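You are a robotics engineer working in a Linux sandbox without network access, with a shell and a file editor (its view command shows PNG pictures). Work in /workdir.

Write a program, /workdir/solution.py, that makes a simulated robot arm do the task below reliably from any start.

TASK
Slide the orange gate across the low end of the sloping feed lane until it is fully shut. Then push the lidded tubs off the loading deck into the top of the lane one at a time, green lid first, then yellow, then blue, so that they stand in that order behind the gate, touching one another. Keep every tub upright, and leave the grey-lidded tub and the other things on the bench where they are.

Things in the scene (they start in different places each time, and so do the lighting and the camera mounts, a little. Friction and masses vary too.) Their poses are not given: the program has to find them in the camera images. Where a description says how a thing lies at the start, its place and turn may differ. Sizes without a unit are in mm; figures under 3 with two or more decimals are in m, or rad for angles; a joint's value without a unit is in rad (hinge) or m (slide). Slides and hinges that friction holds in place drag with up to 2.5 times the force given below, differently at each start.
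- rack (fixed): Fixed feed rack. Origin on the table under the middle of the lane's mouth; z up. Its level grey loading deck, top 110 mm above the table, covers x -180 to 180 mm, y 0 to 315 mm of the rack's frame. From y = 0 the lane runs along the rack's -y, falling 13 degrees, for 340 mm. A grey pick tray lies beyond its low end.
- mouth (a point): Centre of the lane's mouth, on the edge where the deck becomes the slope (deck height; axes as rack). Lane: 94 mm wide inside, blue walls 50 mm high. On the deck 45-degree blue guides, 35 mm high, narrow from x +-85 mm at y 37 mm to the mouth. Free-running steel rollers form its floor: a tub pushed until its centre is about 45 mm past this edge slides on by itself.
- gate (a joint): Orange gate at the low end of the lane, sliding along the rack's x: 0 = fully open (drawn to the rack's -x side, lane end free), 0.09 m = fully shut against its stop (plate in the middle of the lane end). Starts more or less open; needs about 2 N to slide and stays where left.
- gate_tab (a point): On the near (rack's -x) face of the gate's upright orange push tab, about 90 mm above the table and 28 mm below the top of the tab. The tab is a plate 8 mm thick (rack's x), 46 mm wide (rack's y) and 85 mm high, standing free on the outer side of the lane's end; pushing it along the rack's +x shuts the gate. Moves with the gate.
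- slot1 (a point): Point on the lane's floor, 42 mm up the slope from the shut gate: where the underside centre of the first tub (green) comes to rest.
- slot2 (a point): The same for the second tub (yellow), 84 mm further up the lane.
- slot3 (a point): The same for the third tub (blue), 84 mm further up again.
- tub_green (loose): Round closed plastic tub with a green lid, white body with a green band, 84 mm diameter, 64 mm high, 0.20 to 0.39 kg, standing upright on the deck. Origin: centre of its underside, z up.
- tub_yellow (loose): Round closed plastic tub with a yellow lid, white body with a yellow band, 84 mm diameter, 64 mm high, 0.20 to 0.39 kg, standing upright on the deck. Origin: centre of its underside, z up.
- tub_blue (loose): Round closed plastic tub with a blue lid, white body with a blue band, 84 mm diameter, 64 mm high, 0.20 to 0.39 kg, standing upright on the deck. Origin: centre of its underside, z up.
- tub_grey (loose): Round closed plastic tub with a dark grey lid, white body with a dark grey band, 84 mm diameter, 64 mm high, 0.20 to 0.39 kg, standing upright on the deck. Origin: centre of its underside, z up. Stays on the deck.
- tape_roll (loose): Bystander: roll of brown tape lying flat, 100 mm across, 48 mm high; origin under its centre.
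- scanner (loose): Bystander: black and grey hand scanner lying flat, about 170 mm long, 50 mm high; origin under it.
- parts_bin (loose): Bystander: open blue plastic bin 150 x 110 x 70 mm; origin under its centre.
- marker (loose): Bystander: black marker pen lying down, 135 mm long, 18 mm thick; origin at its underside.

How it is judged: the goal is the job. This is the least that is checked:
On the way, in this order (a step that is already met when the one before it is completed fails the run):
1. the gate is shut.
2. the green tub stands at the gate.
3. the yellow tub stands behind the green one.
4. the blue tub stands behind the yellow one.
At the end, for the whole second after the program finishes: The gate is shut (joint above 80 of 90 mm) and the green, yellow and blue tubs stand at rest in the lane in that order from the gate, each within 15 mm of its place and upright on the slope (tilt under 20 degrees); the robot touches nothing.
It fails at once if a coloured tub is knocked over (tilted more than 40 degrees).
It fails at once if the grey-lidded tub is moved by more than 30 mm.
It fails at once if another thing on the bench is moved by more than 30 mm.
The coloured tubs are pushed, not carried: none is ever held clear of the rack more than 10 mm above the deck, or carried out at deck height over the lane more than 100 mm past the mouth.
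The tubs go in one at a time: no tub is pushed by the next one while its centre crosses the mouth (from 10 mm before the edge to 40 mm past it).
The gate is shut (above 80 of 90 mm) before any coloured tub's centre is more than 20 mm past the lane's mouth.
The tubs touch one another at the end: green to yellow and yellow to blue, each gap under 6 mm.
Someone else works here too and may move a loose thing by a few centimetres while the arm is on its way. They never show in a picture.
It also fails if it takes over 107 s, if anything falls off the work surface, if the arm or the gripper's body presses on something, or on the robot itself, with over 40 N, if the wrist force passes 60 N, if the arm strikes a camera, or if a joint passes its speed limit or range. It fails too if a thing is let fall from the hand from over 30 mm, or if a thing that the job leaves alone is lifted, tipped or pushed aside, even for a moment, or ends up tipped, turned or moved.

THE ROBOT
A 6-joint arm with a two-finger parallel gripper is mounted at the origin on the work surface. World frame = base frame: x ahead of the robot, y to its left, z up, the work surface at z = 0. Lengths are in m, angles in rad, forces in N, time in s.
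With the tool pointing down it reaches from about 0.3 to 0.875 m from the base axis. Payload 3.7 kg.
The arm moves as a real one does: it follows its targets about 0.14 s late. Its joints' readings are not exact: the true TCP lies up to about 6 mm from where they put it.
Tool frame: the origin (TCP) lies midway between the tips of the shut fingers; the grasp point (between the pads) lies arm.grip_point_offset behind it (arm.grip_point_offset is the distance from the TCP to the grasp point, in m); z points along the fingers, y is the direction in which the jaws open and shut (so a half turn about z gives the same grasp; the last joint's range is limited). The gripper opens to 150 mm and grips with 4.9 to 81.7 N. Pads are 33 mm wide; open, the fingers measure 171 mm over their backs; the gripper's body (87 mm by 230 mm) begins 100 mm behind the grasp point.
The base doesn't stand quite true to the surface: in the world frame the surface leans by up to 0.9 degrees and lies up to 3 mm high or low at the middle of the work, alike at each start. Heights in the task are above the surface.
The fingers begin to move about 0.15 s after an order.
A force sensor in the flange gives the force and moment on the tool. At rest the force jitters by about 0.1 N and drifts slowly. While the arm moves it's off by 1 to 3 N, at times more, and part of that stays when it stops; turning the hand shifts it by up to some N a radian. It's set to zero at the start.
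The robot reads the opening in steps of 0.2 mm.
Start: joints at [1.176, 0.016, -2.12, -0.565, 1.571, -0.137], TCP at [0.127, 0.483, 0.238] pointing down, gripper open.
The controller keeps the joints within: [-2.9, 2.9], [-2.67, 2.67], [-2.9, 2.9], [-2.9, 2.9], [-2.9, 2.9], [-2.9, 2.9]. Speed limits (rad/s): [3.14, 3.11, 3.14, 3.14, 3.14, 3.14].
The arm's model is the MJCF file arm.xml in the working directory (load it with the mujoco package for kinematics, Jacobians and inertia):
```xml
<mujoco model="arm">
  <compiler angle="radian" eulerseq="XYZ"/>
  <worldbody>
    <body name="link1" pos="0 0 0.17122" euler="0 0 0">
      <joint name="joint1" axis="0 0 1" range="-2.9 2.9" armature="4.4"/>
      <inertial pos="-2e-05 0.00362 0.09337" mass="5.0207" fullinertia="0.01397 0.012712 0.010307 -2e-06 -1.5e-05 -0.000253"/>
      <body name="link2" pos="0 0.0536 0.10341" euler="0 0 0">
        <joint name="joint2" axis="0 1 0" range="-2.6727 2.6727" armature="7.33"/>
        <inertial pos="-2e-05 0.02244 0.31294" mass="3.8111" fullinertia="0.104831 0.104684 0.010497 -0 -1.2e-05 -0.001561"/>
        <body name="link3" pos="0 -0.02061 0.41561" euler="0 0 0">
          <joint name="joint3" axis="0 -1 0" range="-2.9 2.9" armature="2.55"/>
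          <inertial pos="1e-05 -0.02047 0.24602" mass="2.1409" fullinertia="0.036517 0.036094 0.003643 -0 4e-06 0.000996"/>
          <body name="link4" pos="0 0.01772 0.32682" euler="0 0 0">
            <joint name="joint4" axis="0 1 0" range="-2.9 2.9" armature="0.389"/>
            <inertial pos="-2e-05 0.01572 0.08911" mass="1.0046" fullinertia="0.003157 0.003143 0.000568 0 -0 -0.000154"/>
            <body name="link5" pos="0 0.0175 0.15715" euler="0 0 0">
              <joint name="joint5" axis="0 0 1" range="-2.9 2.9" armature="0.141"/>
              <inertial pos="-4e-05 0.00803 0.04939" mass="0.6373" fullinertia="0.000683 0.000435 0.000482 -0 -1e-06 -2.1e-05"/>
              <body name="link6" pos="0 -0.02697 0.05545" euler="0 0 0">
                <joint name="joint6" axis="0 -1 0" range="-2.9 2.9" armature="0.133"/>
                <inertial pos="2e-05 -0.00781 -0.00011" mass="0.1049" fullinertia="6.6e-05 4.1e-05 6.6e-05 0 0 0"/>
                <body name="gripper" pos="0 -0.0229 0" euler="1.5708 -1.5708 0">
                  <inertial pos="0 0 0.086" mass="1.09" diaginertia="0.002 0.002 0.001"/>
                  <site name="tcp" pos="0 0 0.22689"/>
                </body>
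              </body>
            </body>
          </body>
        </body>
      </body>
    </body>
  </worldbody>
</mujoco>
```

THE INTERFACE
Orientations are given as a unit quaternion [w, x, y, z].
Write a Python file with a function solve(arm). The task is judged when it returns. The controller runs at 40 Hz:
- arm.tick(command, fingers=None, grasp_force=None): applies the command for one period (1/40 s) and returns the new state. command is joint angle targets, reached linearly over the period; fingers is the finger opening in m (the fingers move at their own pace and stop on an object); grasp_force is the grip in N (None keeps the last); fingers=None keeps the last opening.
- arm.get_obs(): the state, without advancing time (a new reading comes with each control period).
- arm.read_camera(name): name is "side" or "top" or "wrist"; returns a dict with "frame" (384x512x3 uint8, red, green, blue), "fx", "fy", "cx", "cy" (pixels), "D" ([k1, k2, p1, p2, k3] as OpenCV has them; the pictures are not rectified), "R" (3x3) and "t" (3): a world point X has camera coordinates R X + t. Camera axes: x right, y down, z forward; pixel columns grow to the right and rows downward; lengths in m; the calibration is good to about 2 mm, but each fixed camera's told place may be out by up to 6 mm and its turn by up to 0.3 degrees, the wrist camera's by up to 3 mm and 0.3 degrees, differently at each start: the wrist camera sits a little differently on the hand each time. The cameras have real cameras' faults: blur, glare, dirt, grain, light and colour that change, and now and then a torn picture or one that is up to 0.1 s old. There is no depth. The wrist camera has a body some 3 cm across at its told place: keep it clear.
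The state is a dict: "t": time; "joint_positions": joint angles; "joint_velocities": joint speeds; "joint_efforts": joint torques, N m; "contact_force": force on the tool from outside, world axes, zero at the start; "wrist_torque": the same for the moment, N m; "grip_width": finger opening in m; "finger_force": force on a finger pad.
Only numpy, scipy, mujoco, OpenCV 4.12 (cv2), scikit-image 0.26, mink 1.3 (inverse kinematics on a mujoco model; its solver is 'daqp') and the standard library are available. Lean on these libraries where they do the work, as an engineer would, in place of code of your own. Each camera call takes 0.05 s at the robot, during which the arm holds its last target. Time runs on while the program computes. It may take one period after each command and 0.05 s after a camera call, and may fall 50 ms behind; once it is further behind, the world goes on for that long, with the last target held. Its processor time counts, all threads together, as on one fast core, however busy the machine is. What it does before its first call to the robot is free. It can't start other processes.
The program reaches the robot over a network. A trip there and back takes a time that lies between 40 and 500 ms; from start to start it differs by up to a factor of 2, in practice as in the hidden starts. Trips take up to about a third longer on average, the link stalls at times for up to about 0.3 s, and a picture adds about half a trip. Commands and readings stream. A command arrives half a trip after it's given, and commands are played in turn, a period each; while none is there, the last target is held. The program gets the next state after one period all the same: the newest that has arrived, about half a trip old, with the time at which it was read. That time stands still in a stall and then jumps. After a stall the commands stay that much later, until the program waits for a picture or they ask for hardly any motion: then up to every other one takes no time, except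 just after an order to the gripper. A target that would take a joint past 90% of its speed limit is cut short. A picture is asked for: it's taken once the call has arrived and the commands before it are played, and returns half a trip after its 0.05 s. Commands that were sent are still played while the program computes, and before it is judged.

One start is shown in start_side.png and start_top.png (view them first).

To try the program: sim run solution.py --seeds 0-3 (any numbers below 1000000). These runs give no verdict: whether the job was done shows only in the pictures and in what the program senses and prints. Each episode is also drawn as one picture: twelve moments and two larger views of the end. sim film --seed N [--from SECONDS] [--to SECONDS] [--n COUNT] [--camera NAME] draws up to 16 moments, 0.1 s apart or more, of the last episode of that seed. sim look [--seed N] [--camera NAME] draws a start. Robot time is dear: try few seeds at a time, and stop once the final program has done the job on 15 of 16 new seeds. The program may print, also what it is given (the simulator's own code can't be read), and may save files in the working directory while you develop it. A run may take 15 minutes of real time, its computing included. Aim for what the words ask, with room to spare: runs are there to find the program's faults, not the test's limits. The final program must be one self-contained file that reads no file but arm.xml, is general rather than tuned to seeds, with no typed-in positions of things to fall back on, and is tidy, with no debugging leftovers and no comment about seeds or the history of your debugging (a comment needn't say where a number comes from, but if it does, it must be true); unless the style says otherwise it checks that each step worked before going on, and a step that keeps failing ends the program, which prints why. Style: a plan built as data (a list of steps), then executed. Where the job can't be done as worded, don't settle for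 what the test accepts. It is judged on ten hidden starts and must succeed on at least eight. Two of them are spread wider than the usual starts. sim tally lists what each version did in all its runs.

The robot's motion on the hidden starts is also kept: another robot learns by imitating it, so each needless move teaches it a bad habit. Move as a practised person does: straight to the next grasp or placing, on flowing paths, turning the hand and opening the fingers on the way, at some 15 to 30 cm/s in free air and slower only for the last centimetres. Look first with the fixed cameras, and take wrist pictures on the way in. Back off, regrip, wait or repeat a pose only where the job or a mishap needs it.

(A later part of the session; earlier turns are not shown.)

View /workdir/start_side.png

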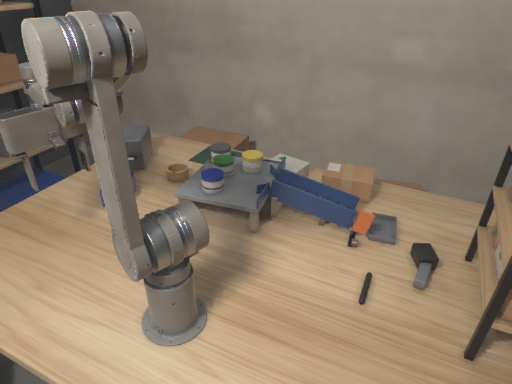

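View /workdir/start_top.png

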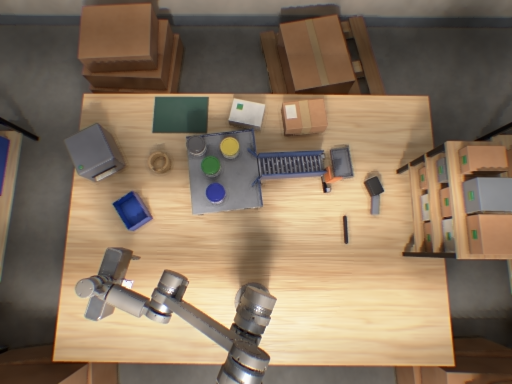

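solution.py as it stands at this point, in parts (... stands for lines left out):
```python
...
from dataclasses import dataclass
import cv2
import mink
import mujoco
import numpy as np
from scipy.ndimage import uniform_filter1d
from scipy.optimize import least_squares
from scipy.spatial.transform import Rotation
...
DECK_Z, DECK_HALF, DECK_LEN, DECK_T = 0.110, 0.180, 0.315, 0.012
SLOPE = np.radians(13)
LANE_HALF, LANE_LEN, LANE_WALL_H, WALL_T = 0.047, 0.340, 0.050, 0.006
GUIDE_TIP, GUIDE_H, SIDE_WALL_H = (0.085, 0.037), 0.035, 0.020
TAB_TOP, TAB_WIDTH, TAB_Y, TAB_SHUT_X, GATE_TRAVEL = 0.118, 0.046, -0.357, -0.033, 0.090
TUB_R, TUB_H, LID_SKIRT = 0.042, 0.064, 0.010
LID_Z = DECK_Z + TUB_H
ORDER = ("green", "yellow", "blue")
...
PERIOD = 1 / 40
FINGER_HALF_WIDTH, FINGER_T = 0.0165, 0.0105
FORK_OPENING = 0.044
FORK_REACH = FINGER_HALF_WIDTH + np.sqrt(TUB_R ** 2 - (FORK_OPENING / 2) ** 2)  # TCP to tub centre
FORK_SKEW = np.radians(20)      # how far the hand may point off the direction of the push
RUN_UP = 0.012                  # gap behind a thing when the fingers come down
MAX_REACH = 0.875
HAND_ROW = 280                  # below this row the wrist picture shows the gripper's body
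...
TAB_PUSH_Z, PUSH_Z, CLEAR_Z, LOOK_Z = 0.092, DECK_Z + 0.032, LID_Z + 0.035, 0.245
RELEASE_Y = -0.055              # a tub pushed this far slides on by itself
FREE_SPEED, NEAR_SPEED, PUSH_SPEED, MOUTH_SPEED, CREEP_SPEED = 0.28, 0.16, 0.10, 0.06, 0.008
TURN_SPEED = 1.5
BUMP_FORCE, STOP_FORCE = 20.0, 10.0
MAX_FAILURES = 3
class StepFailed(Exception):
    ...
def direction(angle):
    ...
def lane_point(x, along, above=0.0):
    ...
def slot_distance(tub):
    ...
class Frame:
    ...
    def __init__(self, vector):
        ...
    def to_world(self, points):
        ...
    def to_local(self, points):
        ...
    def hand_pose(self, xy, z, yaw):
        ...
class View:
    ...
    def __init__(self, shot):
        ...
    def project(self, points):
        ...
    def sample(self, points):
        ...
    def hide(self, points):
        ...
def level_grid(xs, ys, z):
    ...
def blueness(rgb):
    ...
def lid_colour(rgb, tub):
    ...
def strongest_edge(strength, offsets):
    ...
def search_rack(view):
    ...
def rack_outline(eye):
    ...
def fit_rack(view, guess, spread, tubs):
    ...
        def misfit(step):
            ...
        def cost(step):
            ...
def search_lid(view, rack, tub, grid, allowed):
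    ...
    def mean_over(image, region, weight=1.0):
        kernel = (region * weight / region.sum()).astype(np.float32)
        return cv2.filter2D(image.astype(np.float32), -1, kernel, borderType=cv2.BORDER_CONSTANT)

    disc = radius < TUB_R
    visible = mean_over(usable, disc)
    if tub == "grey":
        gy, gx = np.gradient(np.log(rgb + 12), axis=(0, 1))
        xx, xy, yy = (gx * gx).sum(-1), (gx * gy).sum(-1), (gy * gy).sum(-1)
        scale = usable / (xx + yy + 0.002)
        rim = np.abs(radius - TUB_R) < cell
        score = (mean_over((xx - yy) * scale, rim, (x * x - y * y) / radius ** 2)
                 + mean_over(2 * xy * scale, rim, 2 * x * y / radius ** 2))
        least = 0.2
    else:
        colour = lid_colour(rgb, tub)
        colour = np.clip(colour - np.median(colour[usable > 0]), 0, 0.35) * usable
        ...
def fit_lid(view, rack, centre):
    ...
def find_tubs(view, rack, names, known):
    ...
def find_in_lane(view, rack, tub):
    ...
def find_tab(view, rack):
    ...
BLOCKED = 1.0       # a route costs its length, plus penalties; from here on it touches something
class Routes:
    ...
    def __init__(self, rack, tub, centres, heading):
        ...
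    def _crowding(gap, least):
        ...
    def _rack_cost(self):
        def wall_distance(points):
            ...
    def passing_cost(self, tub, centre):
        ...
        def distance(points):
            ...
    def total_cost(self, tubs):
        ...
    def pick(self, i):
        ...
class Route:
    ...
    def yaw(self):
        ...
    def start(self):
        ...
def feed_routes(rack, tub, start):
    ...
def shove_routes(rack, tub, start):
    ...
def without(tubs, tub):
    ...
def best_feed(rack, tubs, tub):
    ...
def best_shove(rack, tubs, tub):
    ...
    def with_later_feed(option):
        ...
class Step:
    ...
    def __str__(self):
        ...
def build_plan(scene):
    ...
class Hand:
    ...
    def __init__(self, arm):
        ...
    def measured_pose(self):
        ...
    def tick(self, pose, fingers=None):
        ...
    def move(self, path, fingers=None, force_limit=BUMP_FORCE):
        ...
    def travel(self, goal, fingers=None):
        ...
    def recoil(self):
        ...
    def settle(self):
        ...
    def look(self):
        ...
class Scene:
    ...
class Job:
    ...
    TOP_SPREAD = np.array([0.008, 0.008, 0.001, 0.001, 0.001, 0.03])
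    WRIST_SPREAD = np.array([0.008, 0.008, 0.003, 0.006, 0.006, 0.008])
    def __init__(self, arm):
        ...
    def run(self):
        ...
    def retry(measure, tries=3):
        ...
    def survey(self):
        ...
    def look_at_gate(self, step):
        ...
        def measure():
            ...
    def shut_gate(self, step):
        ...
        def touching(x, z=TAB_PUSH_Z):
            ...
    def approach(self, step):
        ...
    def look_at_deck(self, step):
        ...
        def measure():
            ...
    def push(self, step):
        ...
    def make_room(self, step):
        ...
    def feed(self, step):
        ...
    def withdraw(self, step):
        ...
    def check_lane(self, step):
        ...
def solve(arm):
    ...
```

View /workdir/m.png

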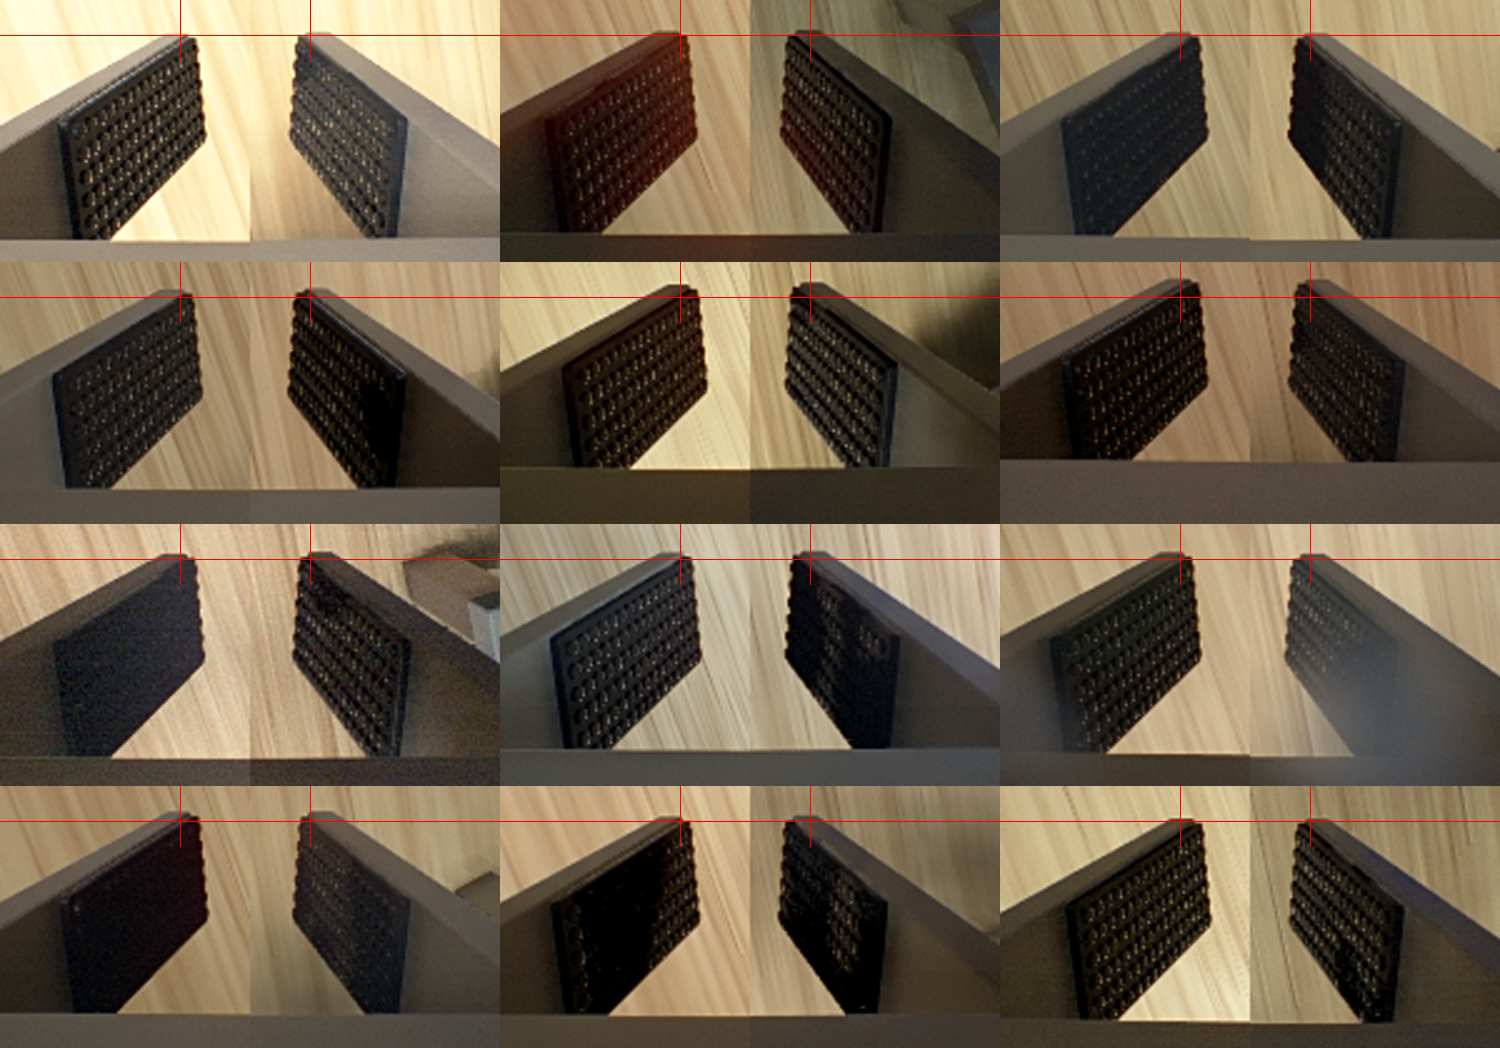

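```bash
cd /workdir; cat > dev/t3.py <<'E'
import sys;sys.path.insert(0,'.')
from solution import *
import pickle
T=[]
for s in (3,4,6,9,11,20,23):
    v=View(pickle.load(open(f'data/start{s}.pkl','rb'))['top'])
    p=fit_rack(v,search_rack(v),Job.TOP_SPREAD,{})
    im,_=v.sample(p.to_world(level_grid(np.arange(-.24,.24,.002),np.arange(.38,-.06,-.002),LID_Z)))
    g=np.sqrt(sum((a*a).sum(-1) for a in np.gradient(np.log(im+12),axis=(0,1))))
    T.append(np.vstack([im[...,::-1]]+[np.dstack([128+lid_colour(im,c)*200]*3) for c in ORDER]+[np.dstack([g*2000]*3)]))
cv2.imwrite('m.png',np.clip(np.hstack(T),0,255).astype(np.uint8))
E
python dev/t3.py
```

View /workdir/m.png

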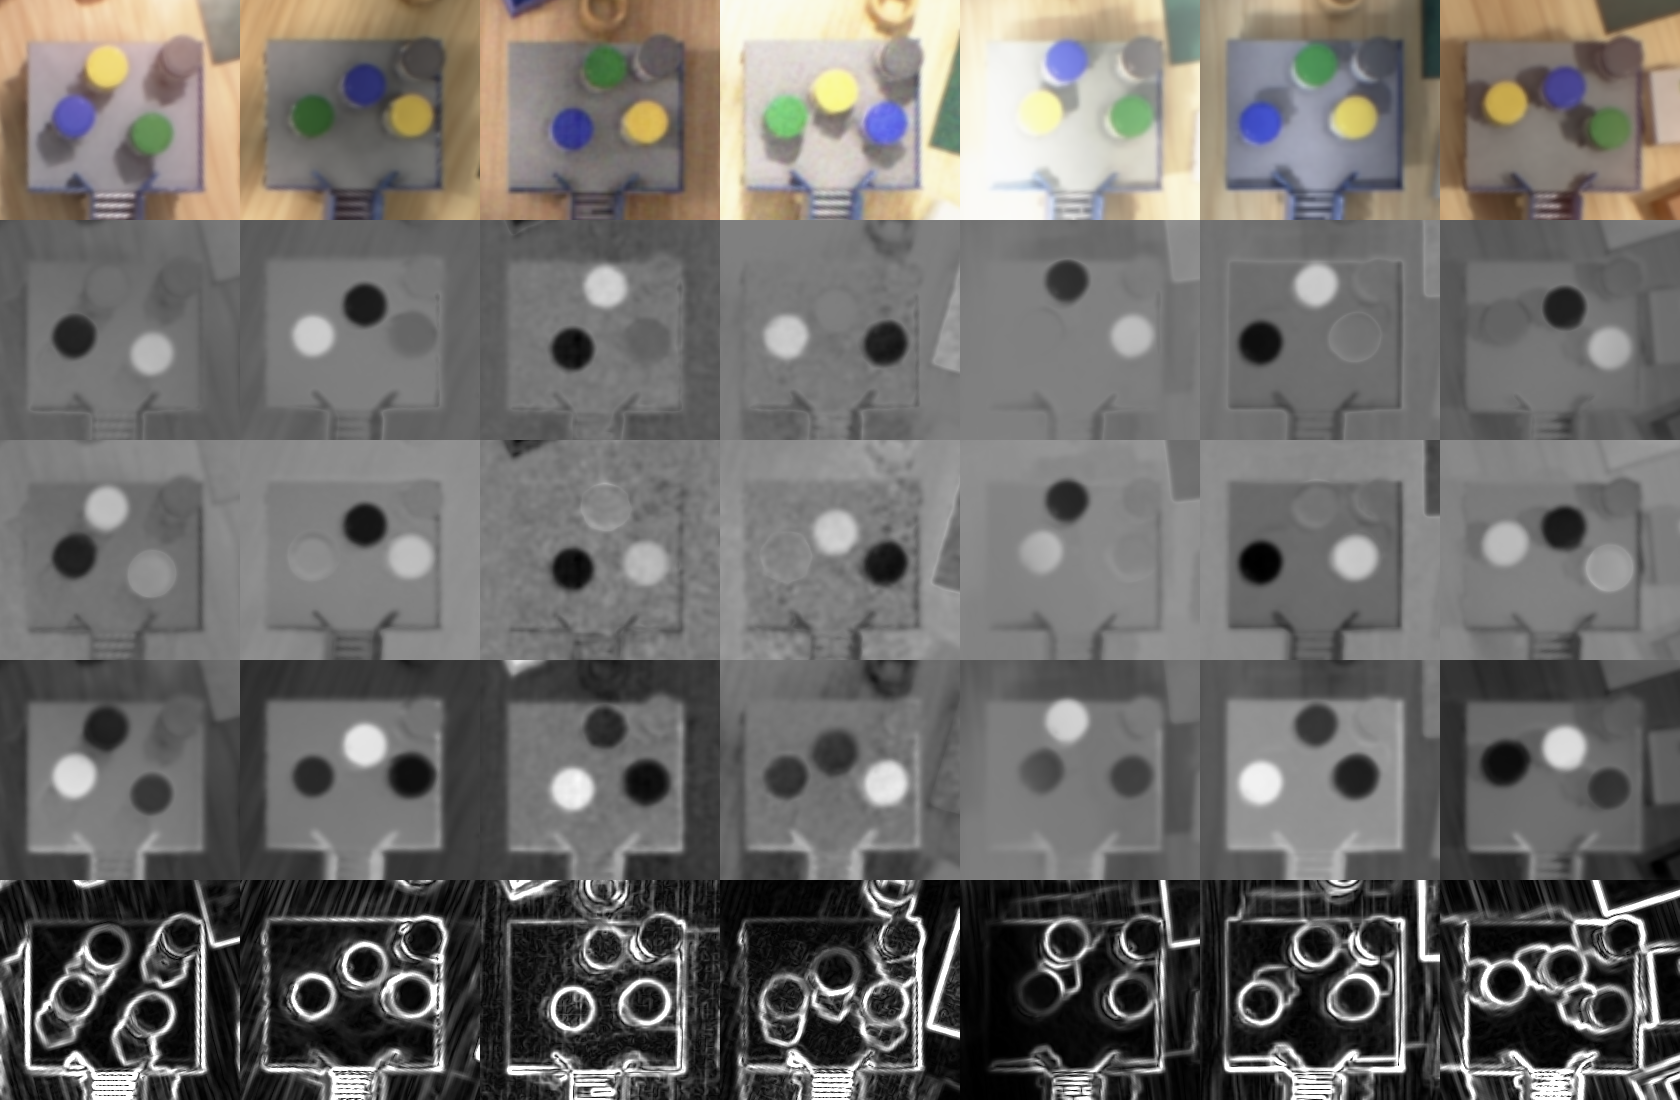

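```bash
cd /workdir; python - <<'E'
s=open('solution.py').read()
s=s.replace("colour = np.clip(colour - np.median(colour[usable > 0]), 0, 0.35) * usable","colour = np.maximum(colour - np.median(colour[allowed & (usable > 0)]), 0) * usable")
open('solution.py','w').write(s)
E
cat > dev/t4.py <<'E'
import sys;sys.path.insert(0,'.')
from solution import *
import pickle
D=[]
for s in range(24):
    v=View(pickle.load(open(f'data/start{s}.pkl','rb'))['top'])
    p=fit_rack(v,search_rack(v),Job.TOP_SPREAD,{});tubs=find_tubs(v,p,ORDER,{});assert len(tubs)==3,s
    D.append((v,p,tubs))
cell=.003
grid=level_grid(np.arange(-0.24, 0.24, 0.003), np.arange(-0.06, 0.38, 0.003), LID_Z);xy=grid[...,:2]
span=np.arange(-18,19)*cell;x,y=np.meshgrid(span,span);radius=np.maximum(np.hypot(x,y),1e-6)
mo=lambda im,reg,w=1.:cv2.filter2D(im.astype(np.float32),-1,(reg*w/reg.sum()).astype(np.float32),borderType=0)
for eps in (.002,.0005,.0001):
  for inner in (0,.5,1):
   for R in (.042,):
    out=[];pk=[]
    for v,p,tubs in D:
        rgb,u=v.sample(p.to_world(grid));al=(abs(xy[...,0])<.165)&(xy[...,1]>-.03)&(xy[...,1]<.315)
        for c in tubs.values(): al&=np.linalg.norm(xy-c,axis=-1)>.076
        gy,gx=np.gradient(np.log(rgb+12),axis=(0,1));xx,xy_,yy=(gx*gx).sum(-1),(gx*gy).sum(-1),(gy*gy).sum(-1)
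        sc=1/(xx+yy+eps);rim=abs(radius-R)<cell
        S=mo((xx-yy)*sc,rim,(x*x-y*y)/radius**2)+mo(2*xy_*sc,rim,2*x*y/radius**2)-inner*mo((xx+yy)/(xx+yy+.002),radius<.032)
        near=np.linalg.norm(xy-[.124,.267],axis=-1)<.018
        out.append(S[al&near].max()-S[al&~near].max());pk.append(S[al&near].max())
    print(eps,inner,np.sort(out)[:6].round(2),np.argsort(out)[:6],np.min(pk).round(2))
E
python dev/t4.py
```

```text
0.002 0 [-0.03 -0.03  0.06  0.06  0.12  0.12] [ 3 22  6 19 20 13] 0.52
0.002 0.5 [0.   0.04 0.04 0.12 0.13 0.14] [19  6  3 22 20 23] 0.39
0.002 1 [-0.06 -0.    0.01  0.05  0.05  0.08] [19  3  6 20 22 23] 0.26
0.0005 0 [-0.03 -0.02 -0.02  0.06  0.08  0.08] [ 3 19 22  6  4 20] 0.58
0.0005 0.5 [-0.08  0.03  0.05  0.09  0.1   0.11] [19  6  3  4 22 23] 0.46
0.0005 1 [-0.14 -0.    0.01  0.03  0.05  0.07] [19  3  6 22 23 20] 0.33
0.0001 0 [-0.07 -0.02 -0.    0.01  0.02  0.04] [19  3 22  4 21  8] 0.6
0.0001 0.5 [-0.12 -0.01  0.02  0.04  0.04  0.08] [19 21  4  6  3 22] 0.49
0.0001 1 [-0.18 -0.05 -0.01  0.01  0.02  0.03] [19 21  3 22  6  4] 0.37
```

```bash
cd /workdir; cat > dev/t4.py <<'E'
import sys;sys.path.insert(0,'.')
from solution import *
import pickle
D=[];T=[]
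grid=level_grid(np.arange(-0.24, 0.24, 0.003), np.arange(-0.06, 0.38, 0.003), LID_Z);xy=grid[...,:2]
for s in range(24):
    d=pickle.load(open(f'data/start{s}.pkl','rb'));v=View(d['top']);w=View(d['side'])
    p=fit_rack(v,search_rack(v),Job.TOP_SPREAD,{});tubs=find_tubs(v,p,ORDER,{});assert len(tubs)==3,s
    t2=find_tubs(w,p,ORDER,{});print(s,{k:((t2[k]-tubs[k])*1e3).round().tolist() for k in t2})
    D.append((v,w,p,tubs));T.append(w.sample(p.to_world(grid))[0][::-1,:,::-1])
cv2.imwrite('m.png',cv2.resize(np.vstack([np.hstack(T[i:i+6]) for i in (0,6,12,18)]).astype(np.uint8),None,fx=1.5,fy=1.5))
cell=.003
span=np.arange(-18,19)*cell;x,y=np.meshgrid(span,span);radius=np.maximum(np.hypot(x,y),1e-6)
mo=lambda im,reg,w=1.:cv2.filter2D(im.astype(np.float32),-1,(reg*w/reg.sum()).astype(np.float32),borderType=0)
for eps in (.004,.002,.0005):
  for inner in (0,.3,.6):
    out=[];pk=[]
    for v,w,p,tubs in D:
        al=(abs(xy[...,0])<.165)&(xy[...,1]>-.03)&(xy[...,1]<.315)
        for c in tubs.values(): al&=np.linalg.norm(xy-c,axis=-1)>.076
        SS=[]
        for vv in (v,w):
            rgb,u=vv.sample(p.to_world(grid))
            gy,gx=np.gradient(np.log(rgb+12),axis=(0,1));xx,xy_,yy=(gx*gx).sum(-1),(gx*gy).sum(-1),(gy*gy).sum(-1)
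            sc=1/(xx+yy+eps);rim=abs(radius-.042)<cell
            SS.append(mo((xx-yy)*sc,rim,(x*x-y*y)/radius**2)+mo(2*xy_*sc,rim,2*x*y/radius**2)-inner*mo((xx+yy)/(xx+yy+.002),radius<.032))
        S=SS[0]+cv2.dilate(SS[1],np.ones((11,11)))
        near=np.linalg.norm(xy-[.124,.267],axis=-1)<.018
        out.append(S[al&near].max()-S[al&~near].max());pk.append(S[al&near].max())
    print(eps,inner,np.sort(out)[:6].round(2),np.argsort(out)[:6],np.min(pk).round(2))
E
python dev/t4.py
```

View /workdir/m.png

```text
0 {'yellow': [-16.0, -15.0]}
1 {'green': [-10.0, -21.0], 'yellow': [-25.0, -26.0], 'blue': [-18.0, -21.0]}
2 {'yellow': [-3.0, 7.0], 'blue': [-2.0, 6.0]}
3 {'green': [-12.0, -11.0], 'yellow': [-11.0, -8.0], 'blue': [-13.0, -10.0]}
4 {'green': [-9.0, -1.0], 'yellow': [-13.0, -4.0], 'blue': [-11.0, -2.0]}
5 {'green': [-5.0, 2.0], 'yellow': [-1.0, 2.0], 'blue': [-3.0, 4.0]}
6 {'green': [3.0, 5.0], 'yellow': [9.0, 7.0], 'blue': [3.0, 3.0]}
7 {'green': [-19.0, -1.0], 'yellow': [-12.0, -2.0], 'blue': [-8.0, 1.0]}
8 {'green': [-15.0, -14.0], 'yellow': [-13.0, -13.0], 'blue': [-13.0, -15.0]}
9 {'green': [-20.0, 4.0], 'yellow': [-22.0, 4.0], 'blue': [-30.0, 7.0]}
10 {'green': [-8.0, 4.0], 'yellow': [-4.0, 7.0], 'blue': [-5.0, 5.0]}
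11 {'green': [7.0, 2.0], 'yellow': [8.0, 2.0], 'blue': [7.0, -1.0]}
12 {'green': [-11.0, 4.0], 'yellow': [-25.0, -2.0], 'blue': [-19.0, 0.0]}
13 {'green': [-18.0, -7.0], 'yellow': [-21.0, -7.0], 'blue': [-24.0, -4.0]}
14 {'green': [-8.0, -9.0], 'yellow': [-9.0, -7.0], 'blue': [-7.0, -6.0]}
15 {'green': [-13.0, -14.0], 'yellow': [-11.0, -10.0], 'blue': [-18.0, -12.0]}
16 {'green': [3.0, 2.0], 'yellow': [-6.0, -3.0]}
17 {'yellow': [1.0, -7.0], 'blue': [-1.0, -7.0]}
18 {'green': [-3.0, 5.0], 'blue': [-5.0, 3.0]}
19 {'green': [-1.0, -7.0], 'yellow': [1.0, -4.0], 'blue': [-4.0, -11.0]}
20 {'green': [-10.0, -3.0], 'yellow': [-6.0, 0.0], 'blue': [-5.0, -0.0]}
21 {'green': [-34.0, -21.0], 'yellow': [-43.0, -26.0], 'blue': [-33.0, -18.0]}
22 {'green': [-17.0, -8.0], 'blue': [-17.0, -7.0]}
23 {'yellow': [-17.0, -10.0], 'blue': [-23.0, -10.0]}
0.004 0 [-0.15  0.02  0.04  0.07  0.08  0.09] [21 15 12 13  8 23] 0.69
0.004 0.3 [-0.09  0.13  0.16  0.18  0.18  0.18] [21 23 20  8 12 13] 0.54
0.004 0.6 [-0.03  0.09  0.15  0.2   0.22  0.24] [21 19 23 20  9 13] 0.41
0.002 0 [-0.13  0.07  0.09  0.11  0.12  0.12] [21 12 15 13  8 20] 0.8
0.002 0.3 [-0.09  0.16  0.16  0.18  0.19  0.21] [21 20 23 13 19 12] 0.65
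0.002 0.6 [-0.02  0.1   0.17  0.2   0.24  0.25] [21 19 23 20 13  9] 0.51
0.0005 0 [-0.1   0.08  0.1   0.11  0.14  0.15] [21 20 12  8 13 17] 0.95
0.0005 0.3 [-0.03  0.12  0.17  0.18  0.18  0.22] [21 20  8 19 13 12] 0.82
0.0005 0.6 [0.03 0.09 0.16 0.23 0.23 0.24] [21 19 20  8 13 23] 0.68
```

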